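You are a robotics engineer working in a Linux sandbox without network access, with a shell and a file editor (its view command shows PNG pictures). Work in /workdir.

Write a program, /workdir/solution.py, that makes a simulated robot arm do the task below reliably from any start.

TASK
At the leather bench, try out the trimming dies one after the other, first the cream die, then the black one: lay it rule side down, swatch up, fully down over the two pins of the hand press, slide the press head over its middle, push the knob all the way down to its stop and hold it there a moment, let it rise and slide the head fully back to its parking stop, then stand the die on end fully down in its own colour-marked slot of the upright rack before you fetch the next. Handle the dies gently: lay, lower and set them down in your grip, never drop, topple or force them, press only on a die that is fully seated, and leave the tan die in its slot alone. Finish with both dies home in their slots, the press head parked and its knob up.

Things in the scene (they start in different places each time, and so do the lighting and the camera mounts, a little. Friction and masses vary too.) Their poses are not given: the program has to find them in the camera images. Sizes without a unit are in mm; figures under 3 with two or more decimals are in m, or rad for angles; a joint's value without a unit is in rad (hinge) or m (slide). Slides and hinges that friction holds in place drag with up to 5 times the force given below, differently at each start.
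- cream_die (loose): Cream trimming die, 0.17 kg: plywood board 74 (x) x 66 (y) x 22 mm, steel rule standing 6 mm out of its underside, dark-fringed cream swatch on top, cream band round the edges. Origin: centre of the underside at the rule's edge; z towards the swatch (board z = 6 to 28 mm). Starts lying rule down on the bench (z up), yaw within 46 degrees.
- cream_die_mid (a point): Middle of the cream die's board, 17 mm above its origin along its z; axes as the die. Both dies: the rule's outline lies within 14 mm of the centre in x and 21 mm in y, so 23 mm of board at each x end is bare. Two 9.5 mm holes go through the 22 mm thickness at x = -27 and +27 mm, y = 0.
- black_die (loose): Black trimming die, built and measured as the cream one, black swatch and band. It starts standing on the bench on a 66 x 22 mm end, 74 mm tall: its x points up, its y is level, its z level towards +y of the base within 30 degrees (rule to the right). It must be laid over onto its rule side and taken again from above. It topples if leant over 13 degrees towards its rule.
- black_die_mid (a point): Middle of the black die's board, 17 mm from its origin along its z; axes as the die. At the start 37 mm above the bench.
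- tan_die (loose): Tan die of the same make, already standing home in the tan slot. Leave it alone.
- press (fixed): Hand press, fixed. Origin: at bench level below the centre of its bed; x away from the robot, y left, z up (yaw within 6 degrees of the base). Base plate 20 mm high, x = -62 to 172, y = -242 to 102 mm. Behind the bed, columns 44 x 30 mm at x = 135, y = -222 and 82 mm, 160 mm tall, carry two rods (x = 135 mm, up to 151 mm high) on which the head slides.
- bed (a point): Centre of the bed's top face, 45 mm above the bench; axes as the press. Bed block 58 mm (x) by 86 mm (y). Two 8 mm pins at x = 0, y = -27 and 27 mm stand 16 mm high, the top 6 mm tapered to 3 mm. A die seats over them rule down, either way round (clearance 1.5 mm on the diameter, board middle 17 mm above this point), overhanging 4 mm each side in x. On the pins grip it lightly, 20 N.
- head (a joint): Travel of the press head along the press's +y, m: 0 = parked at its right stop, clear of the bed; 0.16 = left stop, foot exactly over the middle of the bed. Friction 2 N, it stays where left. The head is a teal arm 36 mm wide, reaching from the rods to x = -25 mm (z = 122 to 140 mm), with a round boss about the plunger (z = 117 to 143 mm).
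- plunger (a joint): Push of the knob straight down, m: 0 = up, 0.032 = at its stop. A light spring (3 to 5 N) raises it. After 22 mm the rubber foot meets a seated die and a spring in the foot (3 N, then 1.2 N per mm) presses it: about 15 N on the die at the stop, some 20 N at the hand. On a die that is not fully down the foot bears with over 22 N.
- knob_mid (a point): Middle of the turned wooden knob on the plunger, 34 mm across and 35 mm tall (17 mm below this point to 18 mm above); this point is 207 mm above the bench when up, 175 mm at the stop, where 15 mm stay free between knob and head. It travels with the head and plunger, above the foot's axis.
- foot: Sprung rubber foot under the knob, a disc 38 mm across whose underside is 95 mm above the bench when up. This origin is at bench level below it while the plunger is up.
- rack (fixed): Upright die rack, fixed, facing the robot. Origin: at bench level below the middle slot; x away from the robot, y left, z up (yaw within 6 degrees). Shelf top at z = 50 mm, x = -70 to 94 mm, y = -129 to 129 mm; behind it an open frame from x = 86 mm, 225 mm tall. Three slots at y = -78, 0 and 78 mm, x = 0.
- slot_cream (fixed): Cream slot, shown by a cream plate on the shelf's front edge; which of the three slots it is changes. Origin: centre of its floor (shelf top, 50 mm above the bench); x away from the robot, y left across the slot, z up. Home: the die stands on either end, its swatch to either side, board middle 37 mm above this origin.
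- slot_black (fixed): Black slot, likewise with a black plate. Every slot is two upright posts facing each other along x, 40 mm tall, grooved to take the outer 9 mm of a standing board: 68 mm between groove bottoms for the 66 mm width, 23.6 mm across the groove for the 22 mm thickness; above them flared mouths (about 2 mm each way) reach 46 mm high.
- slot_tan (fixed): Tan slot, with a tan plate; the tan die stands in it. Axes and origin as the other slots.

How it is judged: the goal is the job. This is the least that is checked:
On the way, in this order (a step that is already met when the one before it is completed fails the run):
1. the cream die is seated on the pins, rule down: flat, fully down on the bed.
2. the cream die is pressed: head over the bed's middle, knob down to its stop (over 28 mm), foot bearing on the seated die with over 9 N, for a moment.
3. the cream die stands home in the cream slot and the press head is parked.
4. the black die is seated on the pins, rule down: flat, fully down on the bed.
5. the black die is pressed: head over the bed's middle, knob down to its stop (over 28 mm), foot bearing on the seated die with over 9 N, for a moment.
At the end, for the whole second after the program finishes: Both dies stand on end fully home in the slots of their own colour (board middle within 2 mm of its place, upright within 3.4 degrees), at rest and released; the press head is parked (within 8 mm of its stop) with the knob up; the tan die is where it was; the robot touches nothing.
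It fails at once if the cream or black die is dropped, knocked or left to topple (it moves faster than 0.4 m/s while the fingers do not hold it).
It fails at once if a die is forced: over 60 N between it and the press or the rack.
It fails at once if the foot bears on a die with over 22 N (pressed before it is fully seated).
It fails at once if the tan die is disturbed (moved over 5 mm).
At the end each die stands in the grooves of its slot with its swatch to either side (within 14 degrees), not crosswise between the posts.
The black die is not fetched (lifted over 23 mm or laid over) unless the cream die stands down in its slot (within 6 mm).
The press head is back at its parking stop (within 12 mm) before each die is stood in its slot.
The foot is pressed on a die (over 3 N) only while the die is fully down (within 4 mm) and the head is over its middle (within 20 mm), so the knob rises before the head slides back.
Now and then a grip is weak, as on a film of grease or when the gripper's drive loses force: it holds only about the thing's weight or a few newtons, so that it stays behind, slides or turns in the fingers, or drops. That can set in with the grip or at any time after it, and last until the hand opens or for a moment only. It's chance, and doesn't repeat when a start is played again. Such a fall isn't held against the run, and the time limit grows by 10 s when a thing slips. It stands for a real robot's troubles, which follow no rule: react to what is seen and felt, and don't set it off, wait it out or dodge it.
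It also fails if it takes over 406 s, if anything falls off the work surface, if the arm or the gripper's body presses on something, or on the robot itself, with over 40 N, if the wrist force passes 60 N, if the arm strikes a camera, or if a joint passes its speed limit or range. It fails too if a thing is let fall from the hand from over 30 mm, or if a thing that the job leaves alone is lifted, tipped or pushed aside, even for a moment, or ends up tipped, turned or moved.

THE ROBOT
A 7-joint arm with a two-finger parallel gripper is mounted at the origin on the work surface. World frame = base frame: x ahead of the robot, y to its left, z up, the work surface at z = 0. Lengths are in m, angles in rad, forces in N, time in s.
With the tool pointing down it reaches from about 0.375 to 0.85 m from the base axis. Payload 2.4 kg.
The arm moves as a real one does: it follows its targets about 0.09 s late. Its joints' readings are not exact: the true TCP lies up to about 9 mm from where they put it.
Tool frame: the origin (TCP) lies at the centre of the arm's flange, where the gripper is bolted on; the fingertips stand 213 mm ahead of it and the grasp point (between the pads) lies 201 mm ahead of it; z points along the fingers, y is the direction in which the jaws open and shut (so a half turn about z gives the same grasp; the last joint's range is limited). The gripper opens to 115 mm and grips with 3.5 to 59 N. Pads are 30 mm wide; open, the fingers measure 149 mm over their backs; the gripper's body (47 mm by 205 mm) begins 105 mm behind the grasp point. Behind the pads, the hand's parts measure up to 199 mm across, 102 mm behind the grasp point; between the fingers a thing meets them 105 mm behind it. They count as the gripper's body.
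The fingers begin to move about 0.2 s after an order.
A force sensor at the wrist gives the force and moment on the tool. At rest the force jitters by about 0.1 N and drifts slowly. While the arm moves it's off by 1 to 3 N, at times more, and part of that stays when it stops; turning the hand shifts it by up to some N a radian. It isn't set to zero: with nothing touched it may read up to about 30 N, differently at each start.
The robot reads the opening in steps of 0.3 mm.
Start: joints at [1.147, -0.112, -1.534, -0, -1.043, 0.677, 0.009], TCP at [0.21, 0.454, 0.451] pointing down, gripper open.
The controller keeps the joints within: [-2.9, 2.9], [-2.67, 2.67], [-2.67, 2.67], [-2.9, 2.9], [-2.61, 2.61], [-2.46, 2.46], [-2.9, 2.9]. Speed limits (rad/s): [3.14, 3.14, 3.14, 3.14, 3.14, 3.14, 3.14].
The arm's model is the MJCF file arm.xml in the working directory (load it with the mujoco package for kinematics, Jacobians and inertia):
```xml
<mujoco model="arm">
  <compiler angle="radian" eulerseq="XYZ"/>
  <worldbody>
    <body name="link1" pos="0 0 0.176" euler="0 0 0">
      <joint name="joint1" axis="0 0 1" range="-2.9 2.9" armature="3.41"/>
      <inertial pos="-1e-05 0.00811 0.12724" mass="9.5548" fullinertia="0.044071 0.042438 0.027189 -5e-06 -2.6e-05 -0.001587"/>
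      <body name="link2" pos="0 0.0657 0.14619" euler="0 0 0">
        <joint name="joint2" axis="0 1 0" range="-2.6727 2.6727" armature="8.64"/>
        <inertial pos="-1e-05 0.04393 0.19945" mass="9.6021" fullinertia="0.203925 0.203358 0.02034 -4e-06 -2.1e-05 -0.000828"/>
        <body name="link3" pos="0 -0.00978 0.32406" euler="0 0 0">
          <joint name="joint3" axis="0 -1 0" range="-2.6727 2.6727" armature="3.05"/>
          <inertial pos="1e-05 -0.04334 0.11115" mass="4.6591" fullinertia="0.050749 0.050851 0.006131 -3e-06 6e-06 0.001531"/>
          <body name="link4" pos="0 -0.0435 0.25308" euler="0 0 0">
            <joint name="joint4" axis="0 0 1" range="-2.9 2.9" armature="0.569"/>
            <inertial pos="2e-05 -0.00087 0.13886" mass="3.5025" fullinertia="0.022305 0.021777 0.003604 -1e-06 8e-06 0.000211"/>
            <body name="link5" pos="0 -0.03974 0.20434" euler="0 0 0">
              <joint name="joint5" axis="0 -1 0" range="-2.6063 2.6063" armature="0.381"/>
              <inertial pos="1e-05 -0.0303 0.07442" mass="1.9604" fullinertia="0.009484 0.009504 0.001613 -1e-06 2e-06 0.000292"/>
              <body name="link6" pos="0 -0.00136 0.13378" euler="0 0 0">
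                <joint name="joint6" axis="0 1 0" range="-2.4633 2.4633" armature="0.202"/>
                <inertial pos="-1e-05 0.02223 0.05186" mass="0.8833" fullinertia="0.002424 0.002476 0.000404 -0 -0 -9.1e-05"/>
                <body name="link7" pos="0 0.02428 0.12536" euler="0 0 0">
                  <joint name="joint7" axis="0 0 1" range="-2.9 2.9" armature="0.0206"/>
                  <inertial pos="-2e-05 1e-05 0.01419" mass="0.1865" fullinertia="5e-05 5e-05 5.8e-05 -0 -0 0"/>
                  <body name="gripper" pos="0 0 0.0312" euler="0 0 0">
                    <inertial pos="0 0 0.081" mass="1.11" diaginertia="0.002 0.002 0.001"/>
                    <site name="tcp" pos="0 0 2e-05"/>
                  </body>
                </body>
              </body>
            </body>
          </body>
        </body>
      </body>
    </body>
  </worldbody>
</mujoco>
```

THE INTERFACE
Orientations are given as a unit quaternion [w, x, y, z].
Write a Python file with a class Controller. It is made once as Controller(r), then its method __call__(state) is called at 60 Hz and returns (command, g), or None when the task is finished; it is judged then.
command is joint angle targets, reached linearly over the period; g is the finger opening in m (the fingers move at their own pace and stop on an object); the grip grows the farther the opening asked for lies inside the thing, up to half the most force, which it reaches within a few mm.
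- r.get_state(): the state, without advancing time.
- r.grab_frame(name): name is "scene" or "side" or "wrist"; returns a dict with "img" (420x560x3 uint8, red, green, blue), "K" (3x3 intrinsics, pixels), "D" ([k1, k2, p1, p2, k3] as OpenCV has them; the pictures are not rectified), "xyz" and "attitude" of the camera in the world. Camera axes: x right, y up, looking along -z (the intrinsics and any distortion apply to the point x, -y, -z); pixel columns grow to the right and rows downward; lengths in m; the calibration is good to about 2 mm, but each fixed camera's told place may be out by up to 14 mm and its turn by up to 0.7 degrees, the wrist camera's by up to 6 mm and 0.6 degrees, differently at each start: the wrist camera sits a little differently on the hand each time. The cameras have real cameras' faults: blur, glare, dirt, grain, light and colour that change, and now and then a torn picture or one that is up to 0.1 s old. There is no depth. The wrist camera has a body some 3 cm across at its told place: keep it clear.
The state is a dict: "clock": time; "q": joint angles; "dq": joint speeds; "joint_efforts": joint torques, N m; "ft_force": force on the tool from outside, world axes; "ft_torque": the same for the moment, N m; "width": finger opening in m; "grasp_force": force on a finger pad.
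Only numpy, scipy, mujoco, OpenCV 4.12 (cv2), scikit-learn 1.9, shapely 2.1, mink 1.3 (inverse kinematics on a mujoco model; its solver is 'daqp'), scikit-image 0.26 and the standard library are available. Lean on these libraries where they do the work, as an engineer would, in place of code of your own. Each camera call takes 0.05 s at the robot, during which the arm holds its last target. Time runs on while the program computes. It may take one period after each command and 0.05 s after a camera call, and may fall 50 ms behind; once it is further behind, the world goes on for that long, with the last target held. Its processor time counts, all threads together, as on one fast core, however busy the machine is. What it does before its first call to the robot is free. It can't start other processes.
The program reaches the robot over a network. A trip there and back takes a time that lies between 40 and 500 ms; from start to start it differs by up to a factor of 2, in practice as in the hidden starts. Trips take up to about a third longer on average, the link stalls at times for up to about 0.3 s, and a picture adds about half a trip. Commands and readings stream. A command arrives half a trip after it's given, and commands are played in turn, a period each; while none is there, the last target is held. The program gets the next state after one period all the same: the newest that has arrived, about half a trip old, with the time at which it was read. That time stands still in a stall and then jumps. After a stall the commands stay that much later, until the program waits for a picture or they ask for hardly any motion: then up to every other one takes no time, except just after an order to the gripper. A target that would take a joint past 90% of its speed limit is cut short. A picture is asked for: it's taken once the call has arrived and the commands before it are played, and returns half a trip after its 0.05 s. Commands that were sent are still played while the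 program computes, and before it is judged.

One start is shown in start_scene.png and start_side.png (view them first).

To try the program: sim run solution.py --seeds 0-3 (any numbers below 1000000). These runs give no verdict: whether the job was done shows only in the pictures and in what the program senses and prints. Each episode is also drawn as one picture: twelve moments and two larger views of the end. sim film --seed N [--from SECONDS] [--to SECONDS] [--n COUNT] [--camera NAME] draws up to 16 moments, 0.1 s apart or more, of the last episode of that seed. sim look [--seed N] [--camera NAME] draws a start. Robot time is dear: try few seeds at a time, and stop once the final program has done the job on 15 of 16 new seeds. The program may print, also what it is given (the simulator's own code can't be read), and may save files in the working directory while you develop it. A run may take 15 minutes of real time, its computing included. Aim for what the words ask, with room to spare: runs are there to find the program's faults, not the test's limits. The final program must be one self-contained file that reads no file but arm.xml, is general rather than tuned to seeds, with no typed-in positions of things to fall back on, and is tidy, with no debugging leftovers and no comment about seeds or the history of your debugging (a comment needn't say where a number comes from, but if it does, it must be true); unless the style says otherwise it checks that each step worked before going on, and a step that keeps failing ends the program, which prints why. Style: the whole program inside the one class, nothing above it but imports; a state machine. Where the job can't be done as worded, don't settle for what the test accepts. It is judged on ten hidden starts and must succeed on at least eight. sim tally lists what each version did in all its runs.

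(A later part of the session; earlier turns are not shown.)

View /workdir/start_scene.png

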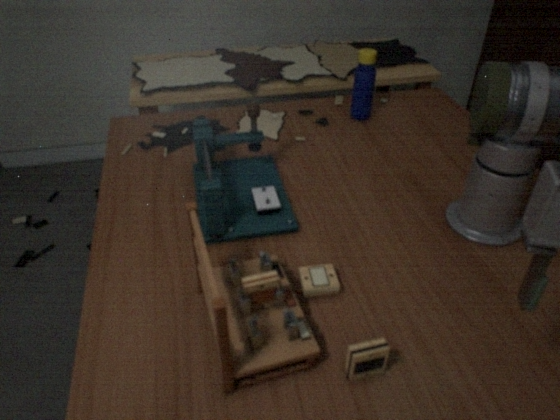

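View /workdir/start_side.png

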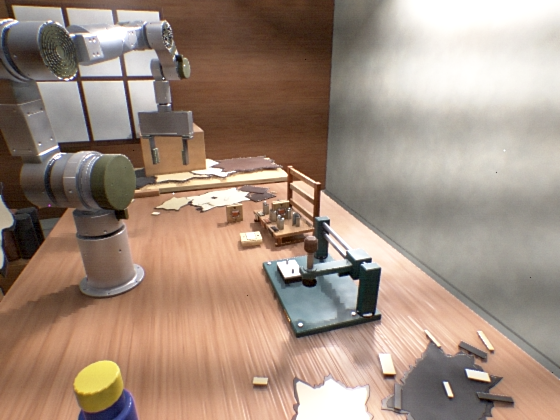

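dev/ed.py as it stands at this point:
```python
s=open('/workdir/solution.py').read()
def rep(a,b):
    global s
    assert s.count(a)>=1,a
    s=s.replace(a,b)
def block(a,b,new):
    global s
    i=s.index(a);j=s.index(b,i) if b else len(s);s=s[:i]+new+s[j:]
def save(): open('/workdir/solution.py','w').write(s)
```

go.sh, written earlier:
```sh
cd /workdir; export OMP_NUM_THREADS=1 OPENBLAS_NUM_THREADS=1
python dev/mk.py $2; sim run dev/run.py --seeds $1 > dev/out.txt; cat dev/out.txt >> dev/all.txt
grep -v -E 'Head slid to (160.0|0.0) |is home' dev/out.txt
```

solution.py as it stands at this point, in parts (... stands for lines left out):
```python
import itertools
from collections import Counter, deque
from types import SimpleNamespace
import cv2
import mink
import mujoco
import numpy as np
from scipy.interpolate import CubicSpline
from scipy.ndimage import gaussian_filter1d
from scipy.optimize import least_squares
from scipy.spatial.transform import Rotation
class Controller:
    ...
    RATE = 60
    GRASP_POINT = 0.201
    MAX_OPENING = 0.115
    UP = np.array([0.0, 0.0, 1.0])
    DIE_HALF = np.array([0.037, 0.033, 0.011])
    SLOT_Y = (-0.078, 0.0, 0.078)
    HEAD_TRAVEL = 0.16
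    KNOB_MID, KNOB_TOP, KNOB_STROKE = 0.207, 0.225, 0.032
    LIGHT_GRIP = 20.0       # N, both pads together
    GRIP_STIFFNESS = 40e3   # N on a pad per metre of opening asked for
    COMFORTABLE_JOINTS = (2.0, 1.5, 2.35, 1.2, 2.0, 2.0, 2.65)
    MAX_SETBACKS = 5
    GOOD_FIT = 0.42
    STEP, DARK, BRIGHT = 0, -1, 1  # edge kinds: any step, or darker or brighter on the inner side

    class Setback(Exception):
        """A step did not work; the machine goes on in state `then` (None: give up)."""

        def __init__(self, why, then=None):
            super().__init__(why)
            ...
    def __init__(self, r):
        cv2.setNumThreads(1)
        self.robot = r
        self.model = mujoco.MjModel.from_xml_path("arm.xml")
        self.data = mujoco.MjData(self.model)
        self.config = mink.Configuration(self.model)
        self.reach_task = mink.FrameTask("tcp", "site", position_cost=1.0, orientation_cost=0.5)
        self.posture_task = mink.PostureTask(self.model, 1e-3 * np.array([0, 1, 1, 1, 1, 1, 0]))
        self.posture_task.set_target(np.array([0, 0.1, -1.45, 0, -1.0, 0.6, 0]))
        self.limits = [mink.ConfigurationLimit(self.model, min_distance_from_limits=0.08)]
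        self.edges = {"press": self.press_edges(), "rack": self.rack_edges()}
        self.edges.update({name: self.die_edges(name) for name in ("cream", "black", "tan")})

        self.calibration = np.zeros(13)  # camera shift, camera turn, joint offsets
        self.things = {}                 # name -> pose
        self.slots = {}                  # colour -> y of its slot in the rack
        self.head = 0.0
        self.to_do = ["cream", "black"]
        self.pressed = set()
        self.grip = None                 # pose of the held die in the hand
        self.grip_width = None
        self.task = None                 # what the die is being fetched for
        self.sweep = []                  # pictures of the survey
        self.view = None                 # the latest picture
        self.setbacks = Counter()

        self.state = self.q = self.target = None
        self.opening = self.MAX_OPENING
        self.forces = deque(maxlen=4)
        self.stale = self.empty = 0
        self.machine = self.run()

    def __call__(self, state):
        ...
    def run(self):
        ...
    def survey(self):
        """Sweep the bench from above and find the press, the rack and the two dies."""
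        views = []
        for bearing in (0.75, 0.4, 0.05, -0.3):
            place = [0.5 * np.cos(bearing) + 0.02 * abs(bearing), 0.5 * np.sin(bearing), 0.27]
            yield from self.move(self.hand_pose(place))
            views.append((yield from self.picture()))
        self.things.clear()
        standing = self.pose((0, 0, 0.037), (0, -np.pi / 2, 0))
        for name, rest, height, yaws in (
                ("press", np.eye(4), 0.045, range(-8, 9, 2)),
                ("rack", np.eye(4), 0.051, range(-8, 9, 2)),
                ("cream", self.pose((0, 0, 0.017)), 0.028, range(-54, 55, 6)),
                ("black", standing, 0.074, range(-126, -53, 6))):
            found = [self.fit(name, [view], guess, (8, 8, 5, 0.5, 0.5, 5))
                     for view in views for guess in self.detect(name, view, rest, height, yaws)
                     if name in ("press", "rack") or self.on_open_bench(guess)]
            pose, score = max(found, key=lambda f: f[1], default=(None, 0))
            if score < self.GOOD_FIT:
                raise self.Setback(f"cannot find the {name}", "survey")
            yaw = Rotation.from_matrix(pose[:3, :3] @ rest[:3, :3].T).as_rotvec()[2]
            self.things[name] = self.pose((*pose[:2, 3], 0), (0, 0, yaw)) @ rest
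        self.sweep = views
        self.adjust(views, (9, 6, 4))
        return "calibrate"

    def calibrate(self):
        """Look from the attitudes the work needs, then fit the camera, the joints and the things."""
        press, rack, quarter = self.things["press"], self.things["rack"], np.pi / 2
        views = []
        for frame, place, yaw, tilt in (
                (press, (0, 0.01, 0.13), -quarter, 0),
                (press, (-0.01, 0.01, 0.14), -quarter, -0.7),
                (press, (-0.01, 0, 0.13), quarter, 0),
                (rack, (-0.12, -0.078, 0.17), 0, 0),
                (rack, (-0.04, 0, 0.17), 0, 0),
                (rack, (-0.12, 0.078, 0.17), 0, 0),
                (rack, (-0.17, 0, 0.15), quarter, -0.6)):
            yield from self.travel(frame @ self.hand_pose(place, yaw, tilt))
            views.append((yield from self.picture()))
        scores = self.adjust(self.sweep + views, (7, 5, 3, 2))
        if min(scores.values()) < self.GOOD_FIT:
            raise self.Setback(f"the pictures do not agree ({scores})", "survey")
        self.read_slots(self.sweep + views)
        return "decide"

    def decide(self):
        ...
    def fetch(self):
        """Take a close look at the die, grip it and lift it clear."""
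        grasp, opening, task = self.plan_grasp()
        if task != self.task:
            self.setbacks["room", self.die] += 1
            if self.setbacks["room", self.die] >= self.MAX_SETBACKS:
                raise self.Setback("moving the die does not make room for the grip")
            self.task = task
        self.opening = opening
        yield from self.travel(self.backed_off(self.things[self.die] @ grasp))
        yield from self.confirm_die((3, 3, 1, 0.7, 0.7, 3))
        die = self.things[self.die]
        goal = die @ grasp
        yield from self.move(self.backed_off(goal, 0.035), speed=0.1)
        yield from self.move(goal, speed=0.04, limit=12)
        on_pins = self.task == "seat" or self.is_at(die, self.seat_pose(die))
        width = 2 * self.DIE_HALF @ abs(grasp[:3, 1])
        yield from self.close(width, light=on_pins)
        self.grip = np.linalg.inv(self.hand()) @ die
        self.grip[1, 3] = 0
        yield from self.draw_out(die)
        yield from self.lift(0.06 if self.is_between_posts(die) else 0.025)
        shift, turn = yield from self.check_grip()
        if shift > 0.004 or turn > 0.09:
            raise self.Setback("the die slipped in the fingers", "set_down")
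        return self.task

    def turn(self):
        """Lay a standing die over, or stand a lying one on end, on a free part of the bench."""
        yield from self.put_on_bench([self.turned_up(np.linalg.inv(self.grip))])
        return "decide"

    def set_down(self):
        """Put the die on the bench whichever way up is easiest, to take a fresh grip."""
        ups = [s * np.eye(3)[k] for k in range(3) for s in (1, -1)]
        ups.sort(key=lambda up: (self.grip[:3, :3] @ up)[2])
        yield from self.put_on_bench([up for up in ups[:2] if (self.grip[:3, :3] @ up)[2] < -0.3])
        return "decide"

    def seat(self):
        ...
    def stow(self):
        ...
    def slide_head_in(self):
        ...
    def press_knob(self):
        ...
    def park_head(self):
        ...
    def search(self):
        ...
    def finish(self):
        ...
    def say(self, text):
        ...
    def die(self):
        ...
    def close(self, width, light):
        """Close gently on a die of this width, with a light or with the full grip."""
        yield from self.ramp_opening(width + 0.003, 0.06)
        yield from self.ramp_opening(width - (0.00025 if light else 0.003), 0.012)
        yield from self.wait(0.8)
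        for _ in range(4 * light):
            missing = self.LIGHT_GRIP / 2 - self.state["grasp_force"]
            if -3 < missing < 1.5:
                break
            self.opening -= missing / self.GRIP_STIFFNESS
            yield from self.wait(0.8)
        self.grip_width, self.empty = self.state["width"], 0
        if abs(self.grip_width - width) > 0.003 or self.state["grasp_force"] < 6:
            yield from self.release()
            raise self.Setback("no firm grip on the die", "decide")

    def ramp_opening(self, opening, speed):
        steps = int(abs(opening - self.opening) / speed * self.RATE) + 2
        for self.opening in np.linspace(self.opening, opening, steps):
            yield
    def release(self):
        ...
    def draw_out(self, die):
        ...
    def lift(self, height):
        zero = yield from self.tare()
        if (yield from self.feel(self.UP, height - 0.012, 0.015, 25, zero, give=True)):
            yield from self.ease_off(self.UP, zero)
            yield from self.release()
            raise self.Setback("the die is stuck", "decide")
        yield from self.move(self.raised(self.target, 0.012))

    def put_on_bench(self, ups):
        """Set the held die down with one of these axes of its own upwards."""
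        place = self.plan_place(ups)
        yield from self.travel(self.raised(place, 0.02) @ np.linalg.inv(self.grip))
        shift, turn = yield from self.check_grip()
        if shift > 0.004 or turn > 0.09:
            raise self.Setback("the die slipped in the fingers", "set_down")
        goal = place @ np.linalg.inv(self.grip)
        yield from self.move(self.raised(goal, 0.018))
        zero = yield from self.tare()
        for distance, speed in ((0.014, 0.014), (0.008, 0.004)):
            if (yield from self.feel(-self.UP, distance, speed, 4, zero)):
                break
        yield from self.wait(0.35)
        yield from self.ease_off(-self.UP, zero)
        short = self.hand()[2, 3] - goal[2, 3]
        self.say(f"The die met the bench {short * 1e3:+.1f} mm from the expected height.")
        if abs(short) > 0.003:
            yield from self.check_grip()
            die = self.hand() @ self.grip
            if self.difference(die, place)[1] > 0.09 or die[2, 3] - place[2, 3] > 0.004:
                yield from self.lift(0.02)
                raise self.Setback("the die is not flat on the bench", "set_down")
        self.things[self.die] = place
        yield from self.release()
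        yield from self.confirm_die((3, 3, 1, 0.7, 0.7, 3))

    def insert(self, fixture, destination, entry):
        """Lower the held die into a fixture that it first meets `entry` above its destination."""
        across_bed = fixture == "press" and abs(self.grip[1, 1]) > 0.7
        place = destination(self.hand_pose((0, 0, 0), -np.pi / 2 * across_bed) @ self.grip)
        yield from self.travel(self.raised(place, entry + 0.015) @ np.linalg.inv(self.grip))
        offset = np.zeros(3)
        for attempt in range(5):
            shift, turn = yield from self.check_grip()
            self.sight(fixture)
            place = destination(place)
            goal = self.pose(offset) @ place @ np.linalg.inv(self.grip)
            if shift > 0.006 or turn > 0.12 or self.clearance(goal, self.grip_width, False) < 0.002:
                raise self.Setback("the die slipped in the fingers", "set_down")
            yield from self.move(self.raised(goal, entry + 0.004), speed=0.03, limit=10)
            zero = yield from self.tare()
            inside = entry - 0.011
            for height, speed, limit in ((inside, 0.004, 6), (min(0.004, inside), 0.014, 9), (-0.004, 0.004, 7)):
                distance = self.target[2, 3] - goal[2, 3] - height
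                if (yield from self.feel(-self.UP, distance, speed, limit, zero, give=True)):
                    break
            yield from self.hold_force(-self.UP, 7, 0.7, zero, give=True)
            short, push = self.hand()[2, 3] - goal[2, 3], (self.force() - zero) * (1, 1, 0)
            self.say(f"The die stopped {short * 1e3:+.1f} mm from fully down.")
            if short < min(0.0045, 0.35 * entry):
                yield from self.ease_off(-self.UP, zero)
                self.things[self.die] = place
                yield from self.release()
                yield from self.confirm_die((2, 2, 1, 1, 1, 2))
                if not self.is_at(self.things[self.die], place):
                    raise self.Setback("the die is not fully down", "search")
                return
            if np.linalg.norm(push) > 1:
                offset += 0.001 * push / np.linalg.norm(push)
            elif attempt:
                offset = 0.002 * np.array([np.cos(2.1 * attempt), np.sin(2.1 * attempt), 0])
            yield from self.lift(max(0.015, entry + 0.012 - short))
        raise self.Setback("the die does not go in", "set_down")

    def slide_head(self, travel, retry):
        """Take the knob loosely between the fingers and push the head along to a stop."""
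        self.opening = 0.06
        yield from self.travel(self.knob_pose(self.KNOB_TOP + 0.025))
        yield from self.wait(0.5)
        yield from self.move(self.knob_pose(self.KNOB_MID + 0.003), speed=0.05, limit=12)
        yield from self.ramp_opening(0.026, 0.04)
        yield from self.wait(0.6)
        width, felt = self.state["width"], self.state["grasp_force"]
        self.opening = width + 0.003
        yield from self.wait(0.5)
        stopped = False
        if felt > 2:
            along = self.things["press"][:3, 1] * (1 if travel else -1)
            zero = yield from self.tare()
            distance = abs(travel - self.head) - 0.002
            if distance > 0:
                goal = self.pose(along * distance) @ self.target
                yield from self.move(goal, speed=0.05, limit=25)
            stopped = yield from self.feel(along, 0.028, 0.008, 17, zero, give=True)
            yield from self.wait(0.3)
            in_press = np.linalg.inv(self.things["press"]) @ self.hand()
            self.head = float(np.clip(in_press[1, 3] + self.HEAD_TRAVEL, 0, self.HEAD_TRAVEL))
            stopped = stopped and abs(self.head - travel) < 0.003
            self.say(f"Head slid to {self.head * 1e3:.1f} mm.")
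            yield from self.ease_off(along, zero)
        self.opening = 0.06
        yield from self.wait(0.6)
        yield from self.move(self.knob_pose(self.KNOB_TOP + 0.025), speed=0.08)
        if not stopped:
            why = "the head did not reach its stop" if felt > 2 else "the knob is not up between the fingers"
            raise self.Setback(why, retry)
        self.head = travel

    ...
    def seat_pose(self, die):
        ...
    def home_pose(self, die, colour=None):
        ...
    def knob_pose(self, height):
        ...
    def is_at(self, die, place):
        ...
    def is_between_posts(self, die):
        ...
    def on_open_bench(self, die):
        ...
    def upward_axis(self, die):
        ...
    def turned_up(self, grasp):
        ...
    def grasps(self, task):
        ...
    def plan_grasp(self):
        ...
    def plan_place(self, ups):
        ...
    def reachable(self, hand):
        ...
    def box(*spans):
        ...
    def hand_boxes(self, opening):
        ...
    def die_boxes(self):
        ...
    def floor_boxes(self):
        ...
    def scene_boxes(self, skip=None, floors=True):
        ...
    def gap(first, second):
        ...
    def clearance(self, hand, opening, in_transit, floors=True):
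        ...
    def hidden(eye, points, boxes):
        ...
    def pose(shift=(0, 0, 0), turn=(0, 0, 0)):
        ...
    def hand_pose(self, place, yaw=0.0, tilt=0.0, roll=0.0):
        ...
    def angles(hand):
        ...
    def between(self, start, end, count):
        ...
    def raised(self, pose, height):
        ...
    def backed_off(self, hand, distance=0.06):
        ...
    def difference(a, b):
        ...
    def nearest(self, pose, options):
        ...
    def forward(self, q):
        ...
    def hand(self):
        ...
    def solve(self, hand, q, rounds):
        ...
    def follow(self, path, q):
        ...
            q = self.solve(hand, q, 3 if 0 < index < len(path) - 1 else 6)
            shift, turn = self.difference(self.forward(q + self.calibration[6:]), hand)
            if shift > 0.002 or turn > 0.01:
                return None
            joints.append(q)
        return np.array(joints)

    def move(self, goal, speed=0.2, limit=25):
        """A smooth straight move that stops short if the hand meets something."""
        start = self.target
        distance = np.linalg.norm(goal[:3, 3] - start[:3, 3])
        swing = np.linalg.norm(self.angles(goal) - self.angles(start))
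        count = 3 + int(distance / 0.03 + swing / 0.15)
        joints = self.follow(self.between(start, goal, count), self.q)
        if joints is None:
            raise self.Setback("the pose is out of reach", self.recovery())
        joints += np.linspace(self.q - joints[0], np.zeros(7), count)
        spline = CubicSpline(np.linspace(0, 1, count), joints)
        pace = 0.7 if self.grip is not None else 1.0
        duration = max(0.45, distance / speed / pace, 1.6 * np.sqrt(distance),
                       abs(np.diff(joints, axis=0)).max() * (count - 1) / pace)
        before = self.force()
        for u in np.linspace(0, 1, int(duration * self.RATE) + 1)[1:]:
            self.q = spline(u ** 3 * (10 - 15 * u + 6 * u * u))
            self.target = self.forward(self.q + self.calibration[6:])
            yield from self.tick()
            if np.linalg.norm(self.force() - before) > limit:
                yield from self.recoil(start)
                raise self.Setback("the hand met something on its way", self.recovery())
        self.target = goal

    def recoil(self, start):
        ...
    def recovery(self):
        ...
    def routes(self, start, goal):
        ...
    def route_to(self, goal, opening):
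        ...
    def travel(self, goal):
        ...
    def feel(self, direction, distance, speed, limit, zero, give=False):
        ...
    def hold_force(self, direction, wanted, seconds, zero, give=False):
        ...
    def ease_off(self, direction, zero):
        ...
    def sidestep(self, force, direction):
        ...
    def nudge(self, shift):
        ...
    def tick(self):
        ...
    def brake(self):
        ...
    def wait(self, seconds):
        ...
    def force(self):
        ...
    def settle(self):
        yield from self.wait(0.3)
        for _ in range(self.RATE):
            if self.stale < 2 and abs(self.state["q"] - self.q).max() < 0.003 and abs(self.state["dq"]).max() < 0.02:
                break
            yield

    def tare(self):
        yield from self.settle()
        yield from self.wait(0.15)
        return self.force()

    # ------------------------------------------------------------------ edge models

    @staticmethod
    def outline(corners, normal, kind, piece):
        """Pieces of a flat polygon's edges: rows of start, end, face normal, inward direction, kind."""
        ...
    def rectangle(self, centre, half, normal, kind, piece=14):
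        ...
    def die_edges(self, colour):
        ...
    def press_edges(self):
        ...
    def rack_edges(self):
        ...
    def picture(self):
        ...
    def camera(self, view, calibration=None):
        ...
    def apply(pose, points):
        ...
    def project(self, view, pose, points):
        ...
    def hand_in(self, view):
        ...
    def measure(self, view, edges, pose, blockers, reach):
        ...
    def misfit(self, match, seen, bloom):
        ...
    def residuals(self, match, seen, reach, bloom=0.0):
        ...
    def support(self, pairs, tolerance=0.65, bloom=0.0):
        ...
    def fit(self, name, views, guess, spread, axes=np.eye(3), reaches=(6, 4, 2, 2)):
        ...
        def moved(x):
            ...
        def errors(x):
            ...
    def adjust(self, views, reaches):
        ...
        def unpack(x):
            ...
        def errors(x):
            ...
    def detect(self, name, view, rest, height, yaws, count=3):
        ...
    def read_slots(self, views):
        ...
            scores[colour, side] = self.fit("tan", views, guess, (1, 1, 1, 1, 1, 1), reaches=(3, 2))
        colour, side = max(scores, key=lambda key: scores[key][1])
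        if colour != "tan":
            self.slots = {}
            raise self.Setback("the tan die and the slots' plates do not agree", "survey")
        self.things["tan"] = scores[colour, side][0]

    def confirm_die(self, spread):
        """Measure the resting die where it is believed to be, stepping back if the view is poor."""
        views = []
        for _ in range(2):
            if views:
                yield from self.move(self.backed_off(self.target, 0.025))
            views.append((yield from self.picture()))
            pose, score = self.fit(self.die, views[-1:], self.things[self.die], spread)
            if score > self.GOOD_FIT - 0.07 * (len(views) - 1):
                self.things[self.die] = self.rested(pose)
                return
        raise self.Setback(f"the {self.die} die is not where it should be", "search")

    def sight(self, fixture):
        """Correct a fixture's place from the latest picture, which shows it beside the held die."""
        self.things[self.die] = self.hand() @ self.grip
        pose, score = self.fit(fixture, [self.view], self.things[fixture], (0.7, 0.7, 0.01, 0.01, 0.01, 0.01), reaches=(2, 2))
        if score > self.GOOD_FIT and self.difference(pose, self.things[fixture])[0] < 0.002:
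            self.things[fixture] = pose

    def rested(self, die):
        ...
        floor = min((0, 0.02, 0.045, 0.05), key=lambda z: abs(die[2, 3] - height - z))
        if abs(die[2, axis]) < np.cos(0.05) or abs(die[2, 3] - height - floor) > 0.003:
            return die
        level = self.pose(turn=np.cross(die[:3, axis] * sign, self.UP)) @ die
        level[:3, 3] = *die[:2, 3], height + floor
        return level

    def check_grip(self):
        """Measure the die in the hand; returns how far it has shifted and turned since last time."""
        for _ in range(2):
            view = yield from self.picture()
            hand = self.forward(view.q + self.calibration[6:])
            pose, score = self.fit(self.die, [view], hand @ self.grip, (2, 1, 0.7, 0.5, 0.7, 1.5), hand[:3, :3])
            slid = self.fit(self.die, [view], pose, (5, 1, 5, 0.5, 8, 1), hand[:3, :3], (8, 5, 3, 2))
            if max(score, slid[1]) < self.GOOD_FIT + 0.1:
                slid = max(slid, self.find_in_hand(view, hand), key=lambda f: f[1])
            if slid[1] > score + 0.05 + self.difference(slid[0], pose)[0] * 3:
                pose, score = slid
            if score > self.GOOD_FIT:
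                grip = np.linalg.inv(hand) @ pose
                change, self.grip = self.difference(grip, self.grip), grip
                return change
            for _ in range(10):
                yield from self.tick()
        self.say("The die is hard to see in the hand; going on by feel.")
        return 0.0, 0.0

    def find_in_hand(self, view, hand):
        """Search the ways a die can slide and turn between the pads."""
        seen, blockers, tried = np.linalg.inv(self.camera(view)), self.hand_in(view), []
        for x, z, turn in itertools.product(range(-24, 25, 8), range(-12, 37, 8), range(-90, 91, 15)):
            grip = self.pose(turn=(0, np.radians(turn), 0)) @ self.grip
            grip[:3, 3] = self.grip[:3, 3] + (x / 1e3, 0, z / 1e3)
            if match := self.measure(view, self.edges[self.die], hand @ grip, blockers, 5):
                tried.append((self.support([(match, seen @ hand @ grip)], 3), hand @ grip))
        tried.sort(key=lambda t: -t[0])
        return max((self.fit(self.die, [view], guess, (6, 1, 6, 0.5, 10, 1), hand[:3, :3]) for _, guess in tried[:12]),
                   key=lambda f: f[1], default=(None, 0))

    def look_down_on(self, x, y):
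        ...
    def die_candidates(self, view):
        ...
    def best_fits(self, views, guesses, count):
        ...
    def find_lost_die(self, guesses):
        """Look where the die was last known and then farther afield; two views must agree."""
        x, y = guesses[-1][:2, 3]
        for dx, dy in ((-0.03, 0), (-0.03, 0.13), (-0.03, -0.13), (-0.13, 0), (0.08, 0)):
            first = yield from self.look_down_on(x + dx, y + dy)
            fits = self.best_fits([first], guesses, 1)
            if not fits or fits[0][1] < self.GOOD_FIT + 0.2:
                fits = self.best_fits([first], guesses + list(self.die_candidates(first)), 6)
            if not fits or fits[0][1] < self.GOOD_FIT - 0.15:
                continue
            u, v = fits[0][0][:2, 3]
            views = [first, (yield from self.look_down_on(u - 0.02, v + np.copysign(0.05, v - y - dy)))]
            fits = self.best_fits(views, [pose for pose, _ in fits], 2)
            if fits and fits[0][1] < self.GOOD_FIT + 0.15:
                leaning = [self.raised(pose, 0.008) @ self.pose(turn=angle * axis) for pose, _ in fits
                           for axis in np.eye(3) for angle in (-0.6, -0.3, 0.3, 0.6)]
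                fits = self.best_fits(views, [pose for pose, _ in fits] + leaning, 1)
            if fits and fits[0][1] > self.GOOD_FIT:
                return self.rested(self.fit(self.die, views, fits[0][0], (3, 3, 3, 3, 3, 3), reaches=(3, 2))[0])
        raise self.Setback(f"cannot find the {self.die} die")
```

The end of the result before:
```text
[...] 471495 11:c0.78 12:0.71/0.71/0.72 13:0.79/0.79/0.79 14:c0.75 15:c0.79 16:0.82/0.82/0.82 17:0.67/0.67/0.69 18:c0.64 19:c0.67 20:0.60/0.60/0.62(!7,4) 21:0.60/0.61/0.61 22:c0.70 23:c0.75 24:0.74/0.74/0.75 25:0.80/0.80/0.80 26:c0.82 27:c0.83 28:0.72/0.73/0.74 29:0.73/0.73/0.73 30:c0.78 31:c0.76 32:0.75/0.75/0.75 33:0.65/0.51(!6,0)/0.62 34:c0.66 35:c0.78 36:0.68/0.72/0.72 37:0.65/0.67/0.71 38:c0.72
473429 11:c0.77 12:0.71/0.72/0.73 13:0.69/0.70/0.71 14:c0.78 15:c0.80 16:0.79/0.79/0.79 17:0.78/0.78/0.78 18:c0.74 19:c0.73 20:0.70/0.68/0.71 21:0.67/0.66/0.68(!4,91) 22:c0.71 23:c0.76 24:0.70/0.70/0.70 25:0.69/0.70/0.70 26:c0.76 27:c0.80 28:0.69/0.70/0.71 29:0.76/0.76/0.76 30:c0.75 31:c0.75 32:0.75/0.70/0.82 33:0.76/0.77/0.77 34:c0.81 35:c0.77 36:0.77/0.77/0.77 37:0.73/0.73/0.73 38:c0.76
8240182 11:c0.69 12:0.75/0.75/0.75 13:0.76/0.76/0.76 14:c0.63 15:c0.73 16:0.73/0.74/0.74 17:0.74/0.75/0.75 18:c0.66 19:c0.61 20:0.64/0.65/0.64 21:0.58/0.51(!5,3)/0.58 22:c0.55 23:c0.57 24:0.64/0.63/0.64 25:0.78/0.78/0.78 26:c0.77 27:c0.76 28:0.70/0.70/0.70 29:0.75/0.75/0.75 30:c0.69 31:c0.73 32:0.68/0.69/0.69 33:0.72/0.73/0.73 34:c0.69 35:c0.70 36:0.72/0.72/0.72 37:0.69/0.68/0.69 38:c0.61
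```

```bash
cd /workdir; export OMP_NUM_THREADS=1 OPENBLAS_NUM_THREADS=1; python - <<'E'
import sys;sys.path.insert(0,'dev')
from ed import *
rep("    GOOD_FIT = 0.42\n","    FAIR_FIT, GOOD_FIT = 0.42, 0.56  # share of a model's edges that a picture shows\n")
rep("self.GOOD_FIT + 0.2","self.GOOD_FIT + 0.1");rep("self.GOOD_FIT - 0.15","0.3");rep("self.GOOD_FIT + 0.15","self.GOOD_FIT + 0.05")
rep("fits[0][1] > self.GOOD_FIT:","fits[0][1] > self.FAIR_FIT + 0.05:")
rep("if score < self.GOOD_FIT:","if score < self.FAIR_FIT:");rep("min(scores.values()) < self.GOOD_FIT","min(scores.values()) < self.FAIR_FIT");rep("if score > self.GOOD_FIT and self.diff","if score > self.FAIR_FIT and self.diff")
block("    def confirm_die","    def sight",'''    def confirm_die(self, spread):
        """Measure the resting die where it is believed to be, stepping back if the view is poor."""
        guess = self.things[self.die]
        pose, score = self.fit(self.die, [(yield from self.picture())], guess, spread)
        if score < self.GOOD_FIT:
            yield from self.move(self.backed_off(self.target, 0.025))
            views = [self.view, (yield from self.picture())]
            pose, score = max((self.fit(self.die, views, self.pose((x, y, 0)) @ guess, spread)
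                               for x, y in itertools.product((0, -0.008, 0.008), repeat=2)), key=lambda f: f[1])
            if score < self.FAIR_FIT:
                raise self.Setback(f"the {self.die} die is not where it should be", "search")
        self.things[self.die] = self.rested(pose)

''')
block("    def check_grip","    def find_in_hand",'''    def check_grip(self):
        """Measure the die in the hand; returns how far it has shifted and turned since last time."""
        for _ in range(2):
            view = yield from self.picture()
            hand = self.forward(view.q + self.calibration[6:])
            pose, score = self.fit(self.die, [view], hand @ self.grip, (2, 1, 0.7, 0.5, 0.7, 1.5), hand[:3, :3])
            slid = self.fit(self.die, [view], pose, (5, 1, 5, 0.5, 8, 1), hand[:3, :3], (8, 5, 3, 2))
            if score < self.GOOD_FIT + 0.04 or self.grip_is_weak():
                slid = max(slid, self.find_in_hand(view, hand), key=lambda f: f[1])
            if slid[1] > max(score + 0.12, self.GOOD_FIT - 0.04):
                pose, score = slid
            if score > self.FAIR_FIT:
                grip = np.linalg.inv(hand) @ pose
                change, self.grip = self.difference(grip, self.grip), grip
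                return change
            for _ in range(10):
                yield from self.tick()
        self.say("The die is hard to see in the hand; going on by feel.")
        return 0.0, 0.0

''')
rep('''        if shift > 0.004 or turn > 0.09:
            raise self.Setback("the die slipped in the fingers", "set_down")
        return self.task
''','''        if shift > 0.004 or turn > 0.09 or self.grip_is_weak():
            held = self.hand() @ self.grip
            if held[2, 3] - die[2, 3] < 0.004 and self.difference(held, die)[1] < 0.09:
                yield from self.release()
                raise self.Setback("the die stayed behind", "search")
            raise self.Setback("the die slips in the fingers", "set_down")
        return self.task
''')
rep('''        self.grip_width, self.empty = self.state["width"], 0
        if abs(self.grip_width - width) > 0.003 or self.state["grasp_force"] < 6:
            yield from self.release()
            raise self.Setback("no firm grip on the die", "decide")
''','''        self.grip_width, self.empty = self.state["width"], 0
        self.firm = 0.75 * (self.LIGHT_GRIP if light else self.FULL_GRIP) / 2
        if abs(self.grip_width - width) > 0.003 or self.grip_is_weak():
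            yield from self.release()
            raise self.Setback("no firm grip on the die", "decide")

    def grip_is_weak(self):
        return self.state["grasp_force"] < self.firm
''')
rep("    LIGHT_GRIP = 20.0       # N, both pads together\n    GRIP_STIFFNESS = 40e3   #","    LIGHT_GRIP, FULL_GRIP = 20.0, 59.0  # N, both pads together\n    GRIP_STIFFNESS = 40e3  #")
rep("        self.grip_width = None\n","        self.grip_width = None\n        self.firm = None                 # least force on a pad in a sound grip\n")
rep("self.put_on_bench([self.turned_up(np.linalg.inv(self.grip))])","self.put_on_bench([self.turned_up(np.linalg.inv(self.grip))], 0.022)")
rep("[2] < -0.3])","[2] < -0.3], 0.04)")
block("    def put_on_bench","    def insert",'''    def put_on_bench(self, ups, hover):
        """Set the held die down with one of these axes of its own upwards, from `hover` above."""
        place = self.plan_place(ups)
        yield from self.travel(self.raised(place, hover) @ np.linalg.inv(self.grip))
        shift, turn = yield from self.check_grip()
        goal = place @ np.linalg.inv(self.grip)
        if shift > 0.004 or turn > 0.09:
            if turn > 0.35 or self.clearance(goal, self.grip_width, False) < 0.001 or not self.reachable(goal):
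                raise self.Setback("the die slips in the fingers", "set_down")
            self.say("The die has shifted in the fingers; allowing for it.")
        yield from self.move(self.raised(goal, hover - 0.002), speed=0.04)
        zero = yield from self.tare()
        touched = False
        for distance, speed in ((hover - 0.006, 0.014), (0.008, 0.004)):
            touched = touched or (yield from self.feel(-self.UP, distance, speed, 4, zero))
        yield from self.wait(0.35)
        yield from self.ease_off(-self.UP, zero)
        short = self.hand()[2, 3] - goal[2, 3]
        self.say(f"The die met the bench {short * 1e3:+.1f} mm from the expected height.")
        if abs(short) > 0.003 or self.grip_is_weak():
            yield from self.check_grip()
            place = self.hand() @ self.grip
            level = abs(place[2, :3]).max() > np.cos(0.1)
            if not level or self.gap(place @ self.die_boxes(), self.floor_boxes()[:1]) > 0.004 and not touched:
                yield from self.lift(0.025)
                raise self.Setback("the die is not flat on the bench", "set_down")
        self.things[self.die] = place
        yield from self.release()
        yield from self.confirm_die((3, 3, 1, 0.7, 0.7, 3))

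''')
rep('''                raise self.Setback("the die slipped in the fingers", "set_down")''','''                raise self.Setback("the die slips in the fingers", "set_down")''')
rep("def move(self, goal, speed=0.2, limit=25):","def move(self, goal, speed=0.2, limit=16):")
rep('''        yield from self.wait(0.15)
        return self.force()
''','''        yield from self.wait(0.15)
        for _ in range(3):
            if (self.force() - self.free_force)[2] < 9:
                return self.force()
            yield from self.move(self.raised(self.target, 0.012), speed=0.03, limit=np.inf)
            yield from self.settle()
        raise self.Setback("the hand is pressing on something")
''')
rep("    def tare(self):\n",'    def tare(self):\n        """The force reading with nothing touched; rises first if the hand rests on something."""\n')
rep('''        yield from self.confirm_die((3, 3, 1, 0.7, 0.7, 3))
        die = self.things[self.die]
''','''        yield from self.confirm_die((3, 3, 1, 0.7, 0.7, 3))
        self.free_force = self.force()
        die = self.things[self.die]
''')
rep('''        yield from self.wait(0.5)
        yield from self.move(self.knob_pose(self.KNOB_MID''','''        yield from self.wait(0.5)
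        self.free_force = self.force()
        yield from self.move(self.knob_pose(self.KNOB_MID''')
rep("        self.forces = deque(maxlen=4)\n","        self.forces = deque(maxlen=4)\n        self.free_force = None           # force reading when the hand was last known to be free\n")
save()
E
grep -n "self.tare\|free_force" solution.py; time bash dev/go.sh 5,8,9,10
```

```text
78:        self.free_force = None           # force reading when the hand was last known to be free
186:        self.free_force = self.force()
240:        zero = yield from self.tare()
335:        zero = yield from self.tare()
353:        zero = yield from self.tare()
386:            zero = yield from self.tare()
415:        self.free_force = self.force()
425:            zero = yield from self.tare()
864:            if (self.force() - self.free_force)[2] < 9:
seed 5: ran (275.08 s, 4.03 s of it while the program computed)
  peaks (forces smoothed over 0.04 s; joint_speed as a share of its limit): {'wrist_N': 30.2, 'joint_speed': 0.59}
  printed:
    id 7766287
    [ 47.7 s] The die stopped -0.1 mm from fully down.
    [ 74.1 s] Knob pushed 31.2 mm with 30 N.
    [108.9 s] The die met the bench -0.3 mm from the expected height.
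    [131.8 s] The die stopped +0.5 mm from fully down.
    [155.3 s] The die met the bench +0.7 mm from the expected height.
    [182.6 s] The die stopped +0.8 mm from fully down.
    [209.4 s] Knob pushed 31.2 mm with 30 N.
    [244.1 s] The die met the bench +0.2 mm from the expected height.
    [269.0 s] The die stopped +0.5 mm from fully down.
    [273.6 s] Both dies are tried out and home, and the press is parked.
seed 8: ran (277.79 s, 3.82 s of it while the program computed)
  peaks (forces smoothed over 0.04 s; joint_speed as a share of its limit): {'wrist_N': 31.99, 'joint_speed': 0.6}
  printed:
    id 7743469
    [ 51.3 s] The die stopped +0.5 mm from fully down.
    [ 78.0 s] Knob pushed 31.5 mm with 32 N.
    [113.6 s] The die met the bench -0.4 mm from the expected height.
    [137.7 s] The die stopped +0.6 mm from fully down.
    [160.2 s] The die met the bench +0.9 mm from the expected height.
    [184.2 s] The die stopped +0.9 mm from fully down.
    [210.8 s] Knob pushed 31.5 mm with 31 N.
    [246.1 s] The die met the bench -0.2 mm from the expected height.
    [271.5 s] The die stopped +0.5 mm from fully down.
    [276.2 s] Both dies are tried out and home, and the press is parked.
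seed 9: ran (283.38 s, 4.52 s of it while the program computed)
  peaks (forces smoothed over 0.04 s; joint_speed as a share of its limit): {'wrist_N': 32.36, 'joint_speed': 0.59}
  printed:
    id 7741672
    [ 50.4 s] The die stopped +0.3 mm from fully down.
    [ 77.2 s] Knob pushed 31.6 mm with 32 N.
    [113.1 s] The die met the bench -0.1 mm from the expected height.
    [138.1 s] The die stopped +0.6 mm from fully down.
    [161.7 s] The die met the bench +0.7 mm from the expected height.
    [186.5 s] The die stopped +1.1 mm from fully down.
    [213.5 s] Knob pushed 31.6 mm with 31 N.
    [249.3 s] The die met the bench +0.1 mm from the expected height.
    [276.4 s] The die stopped -3.6 mm from fully down.
    [281.8 s] Both dies are tried out and home, and the press is parked.
seed 10: ran (275.18 s, 4.35 s of it while the program computed)
  peaks (forces smoothed over 0.04 s; joint_speed as a share of its limit): {'wrist_N': 30.19, 'joint_speed': 0.59}
  printed:
    id 7820497
    [ 48.2 s] The die stopped +1.1 mm from fully down.
    [ 74.8 s] Knob pushed 31.4 mm with 30 N.
    [109.4 s] The die met the bench +0.0 mm from the expected height.
    [132.8 s] The die stopped +0.8 mm from fully down.
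    [155.2 s] The die met the bench -0.1 mm from the expected height.
    [184.5 s] The die stopped +0.9 mm from fully down.
    [211.1 s] Knob pushed 31.4 mm with 29 N.
    [246.3 s] The die met the bench -0.4 mm from the expected height.
    [269.2 s] The die stopped +0.9 mm from fully down.
    [273.7 s] Both dies are tried out and home, and the press is parked.
seed 5 drawn, picture: /workdir/pics/film_25_5.png
seed 8 drawn, picture: /workdir/pics/film_25_8.png
seed 9 drawn, picture: /workdir/pics/film_25_9.png
seed 10 drawn, picture: /workdir/pics/film_25_10.png
4 run

real	3m43.647s
user	0m0.055s
sys	0m0.010s
```

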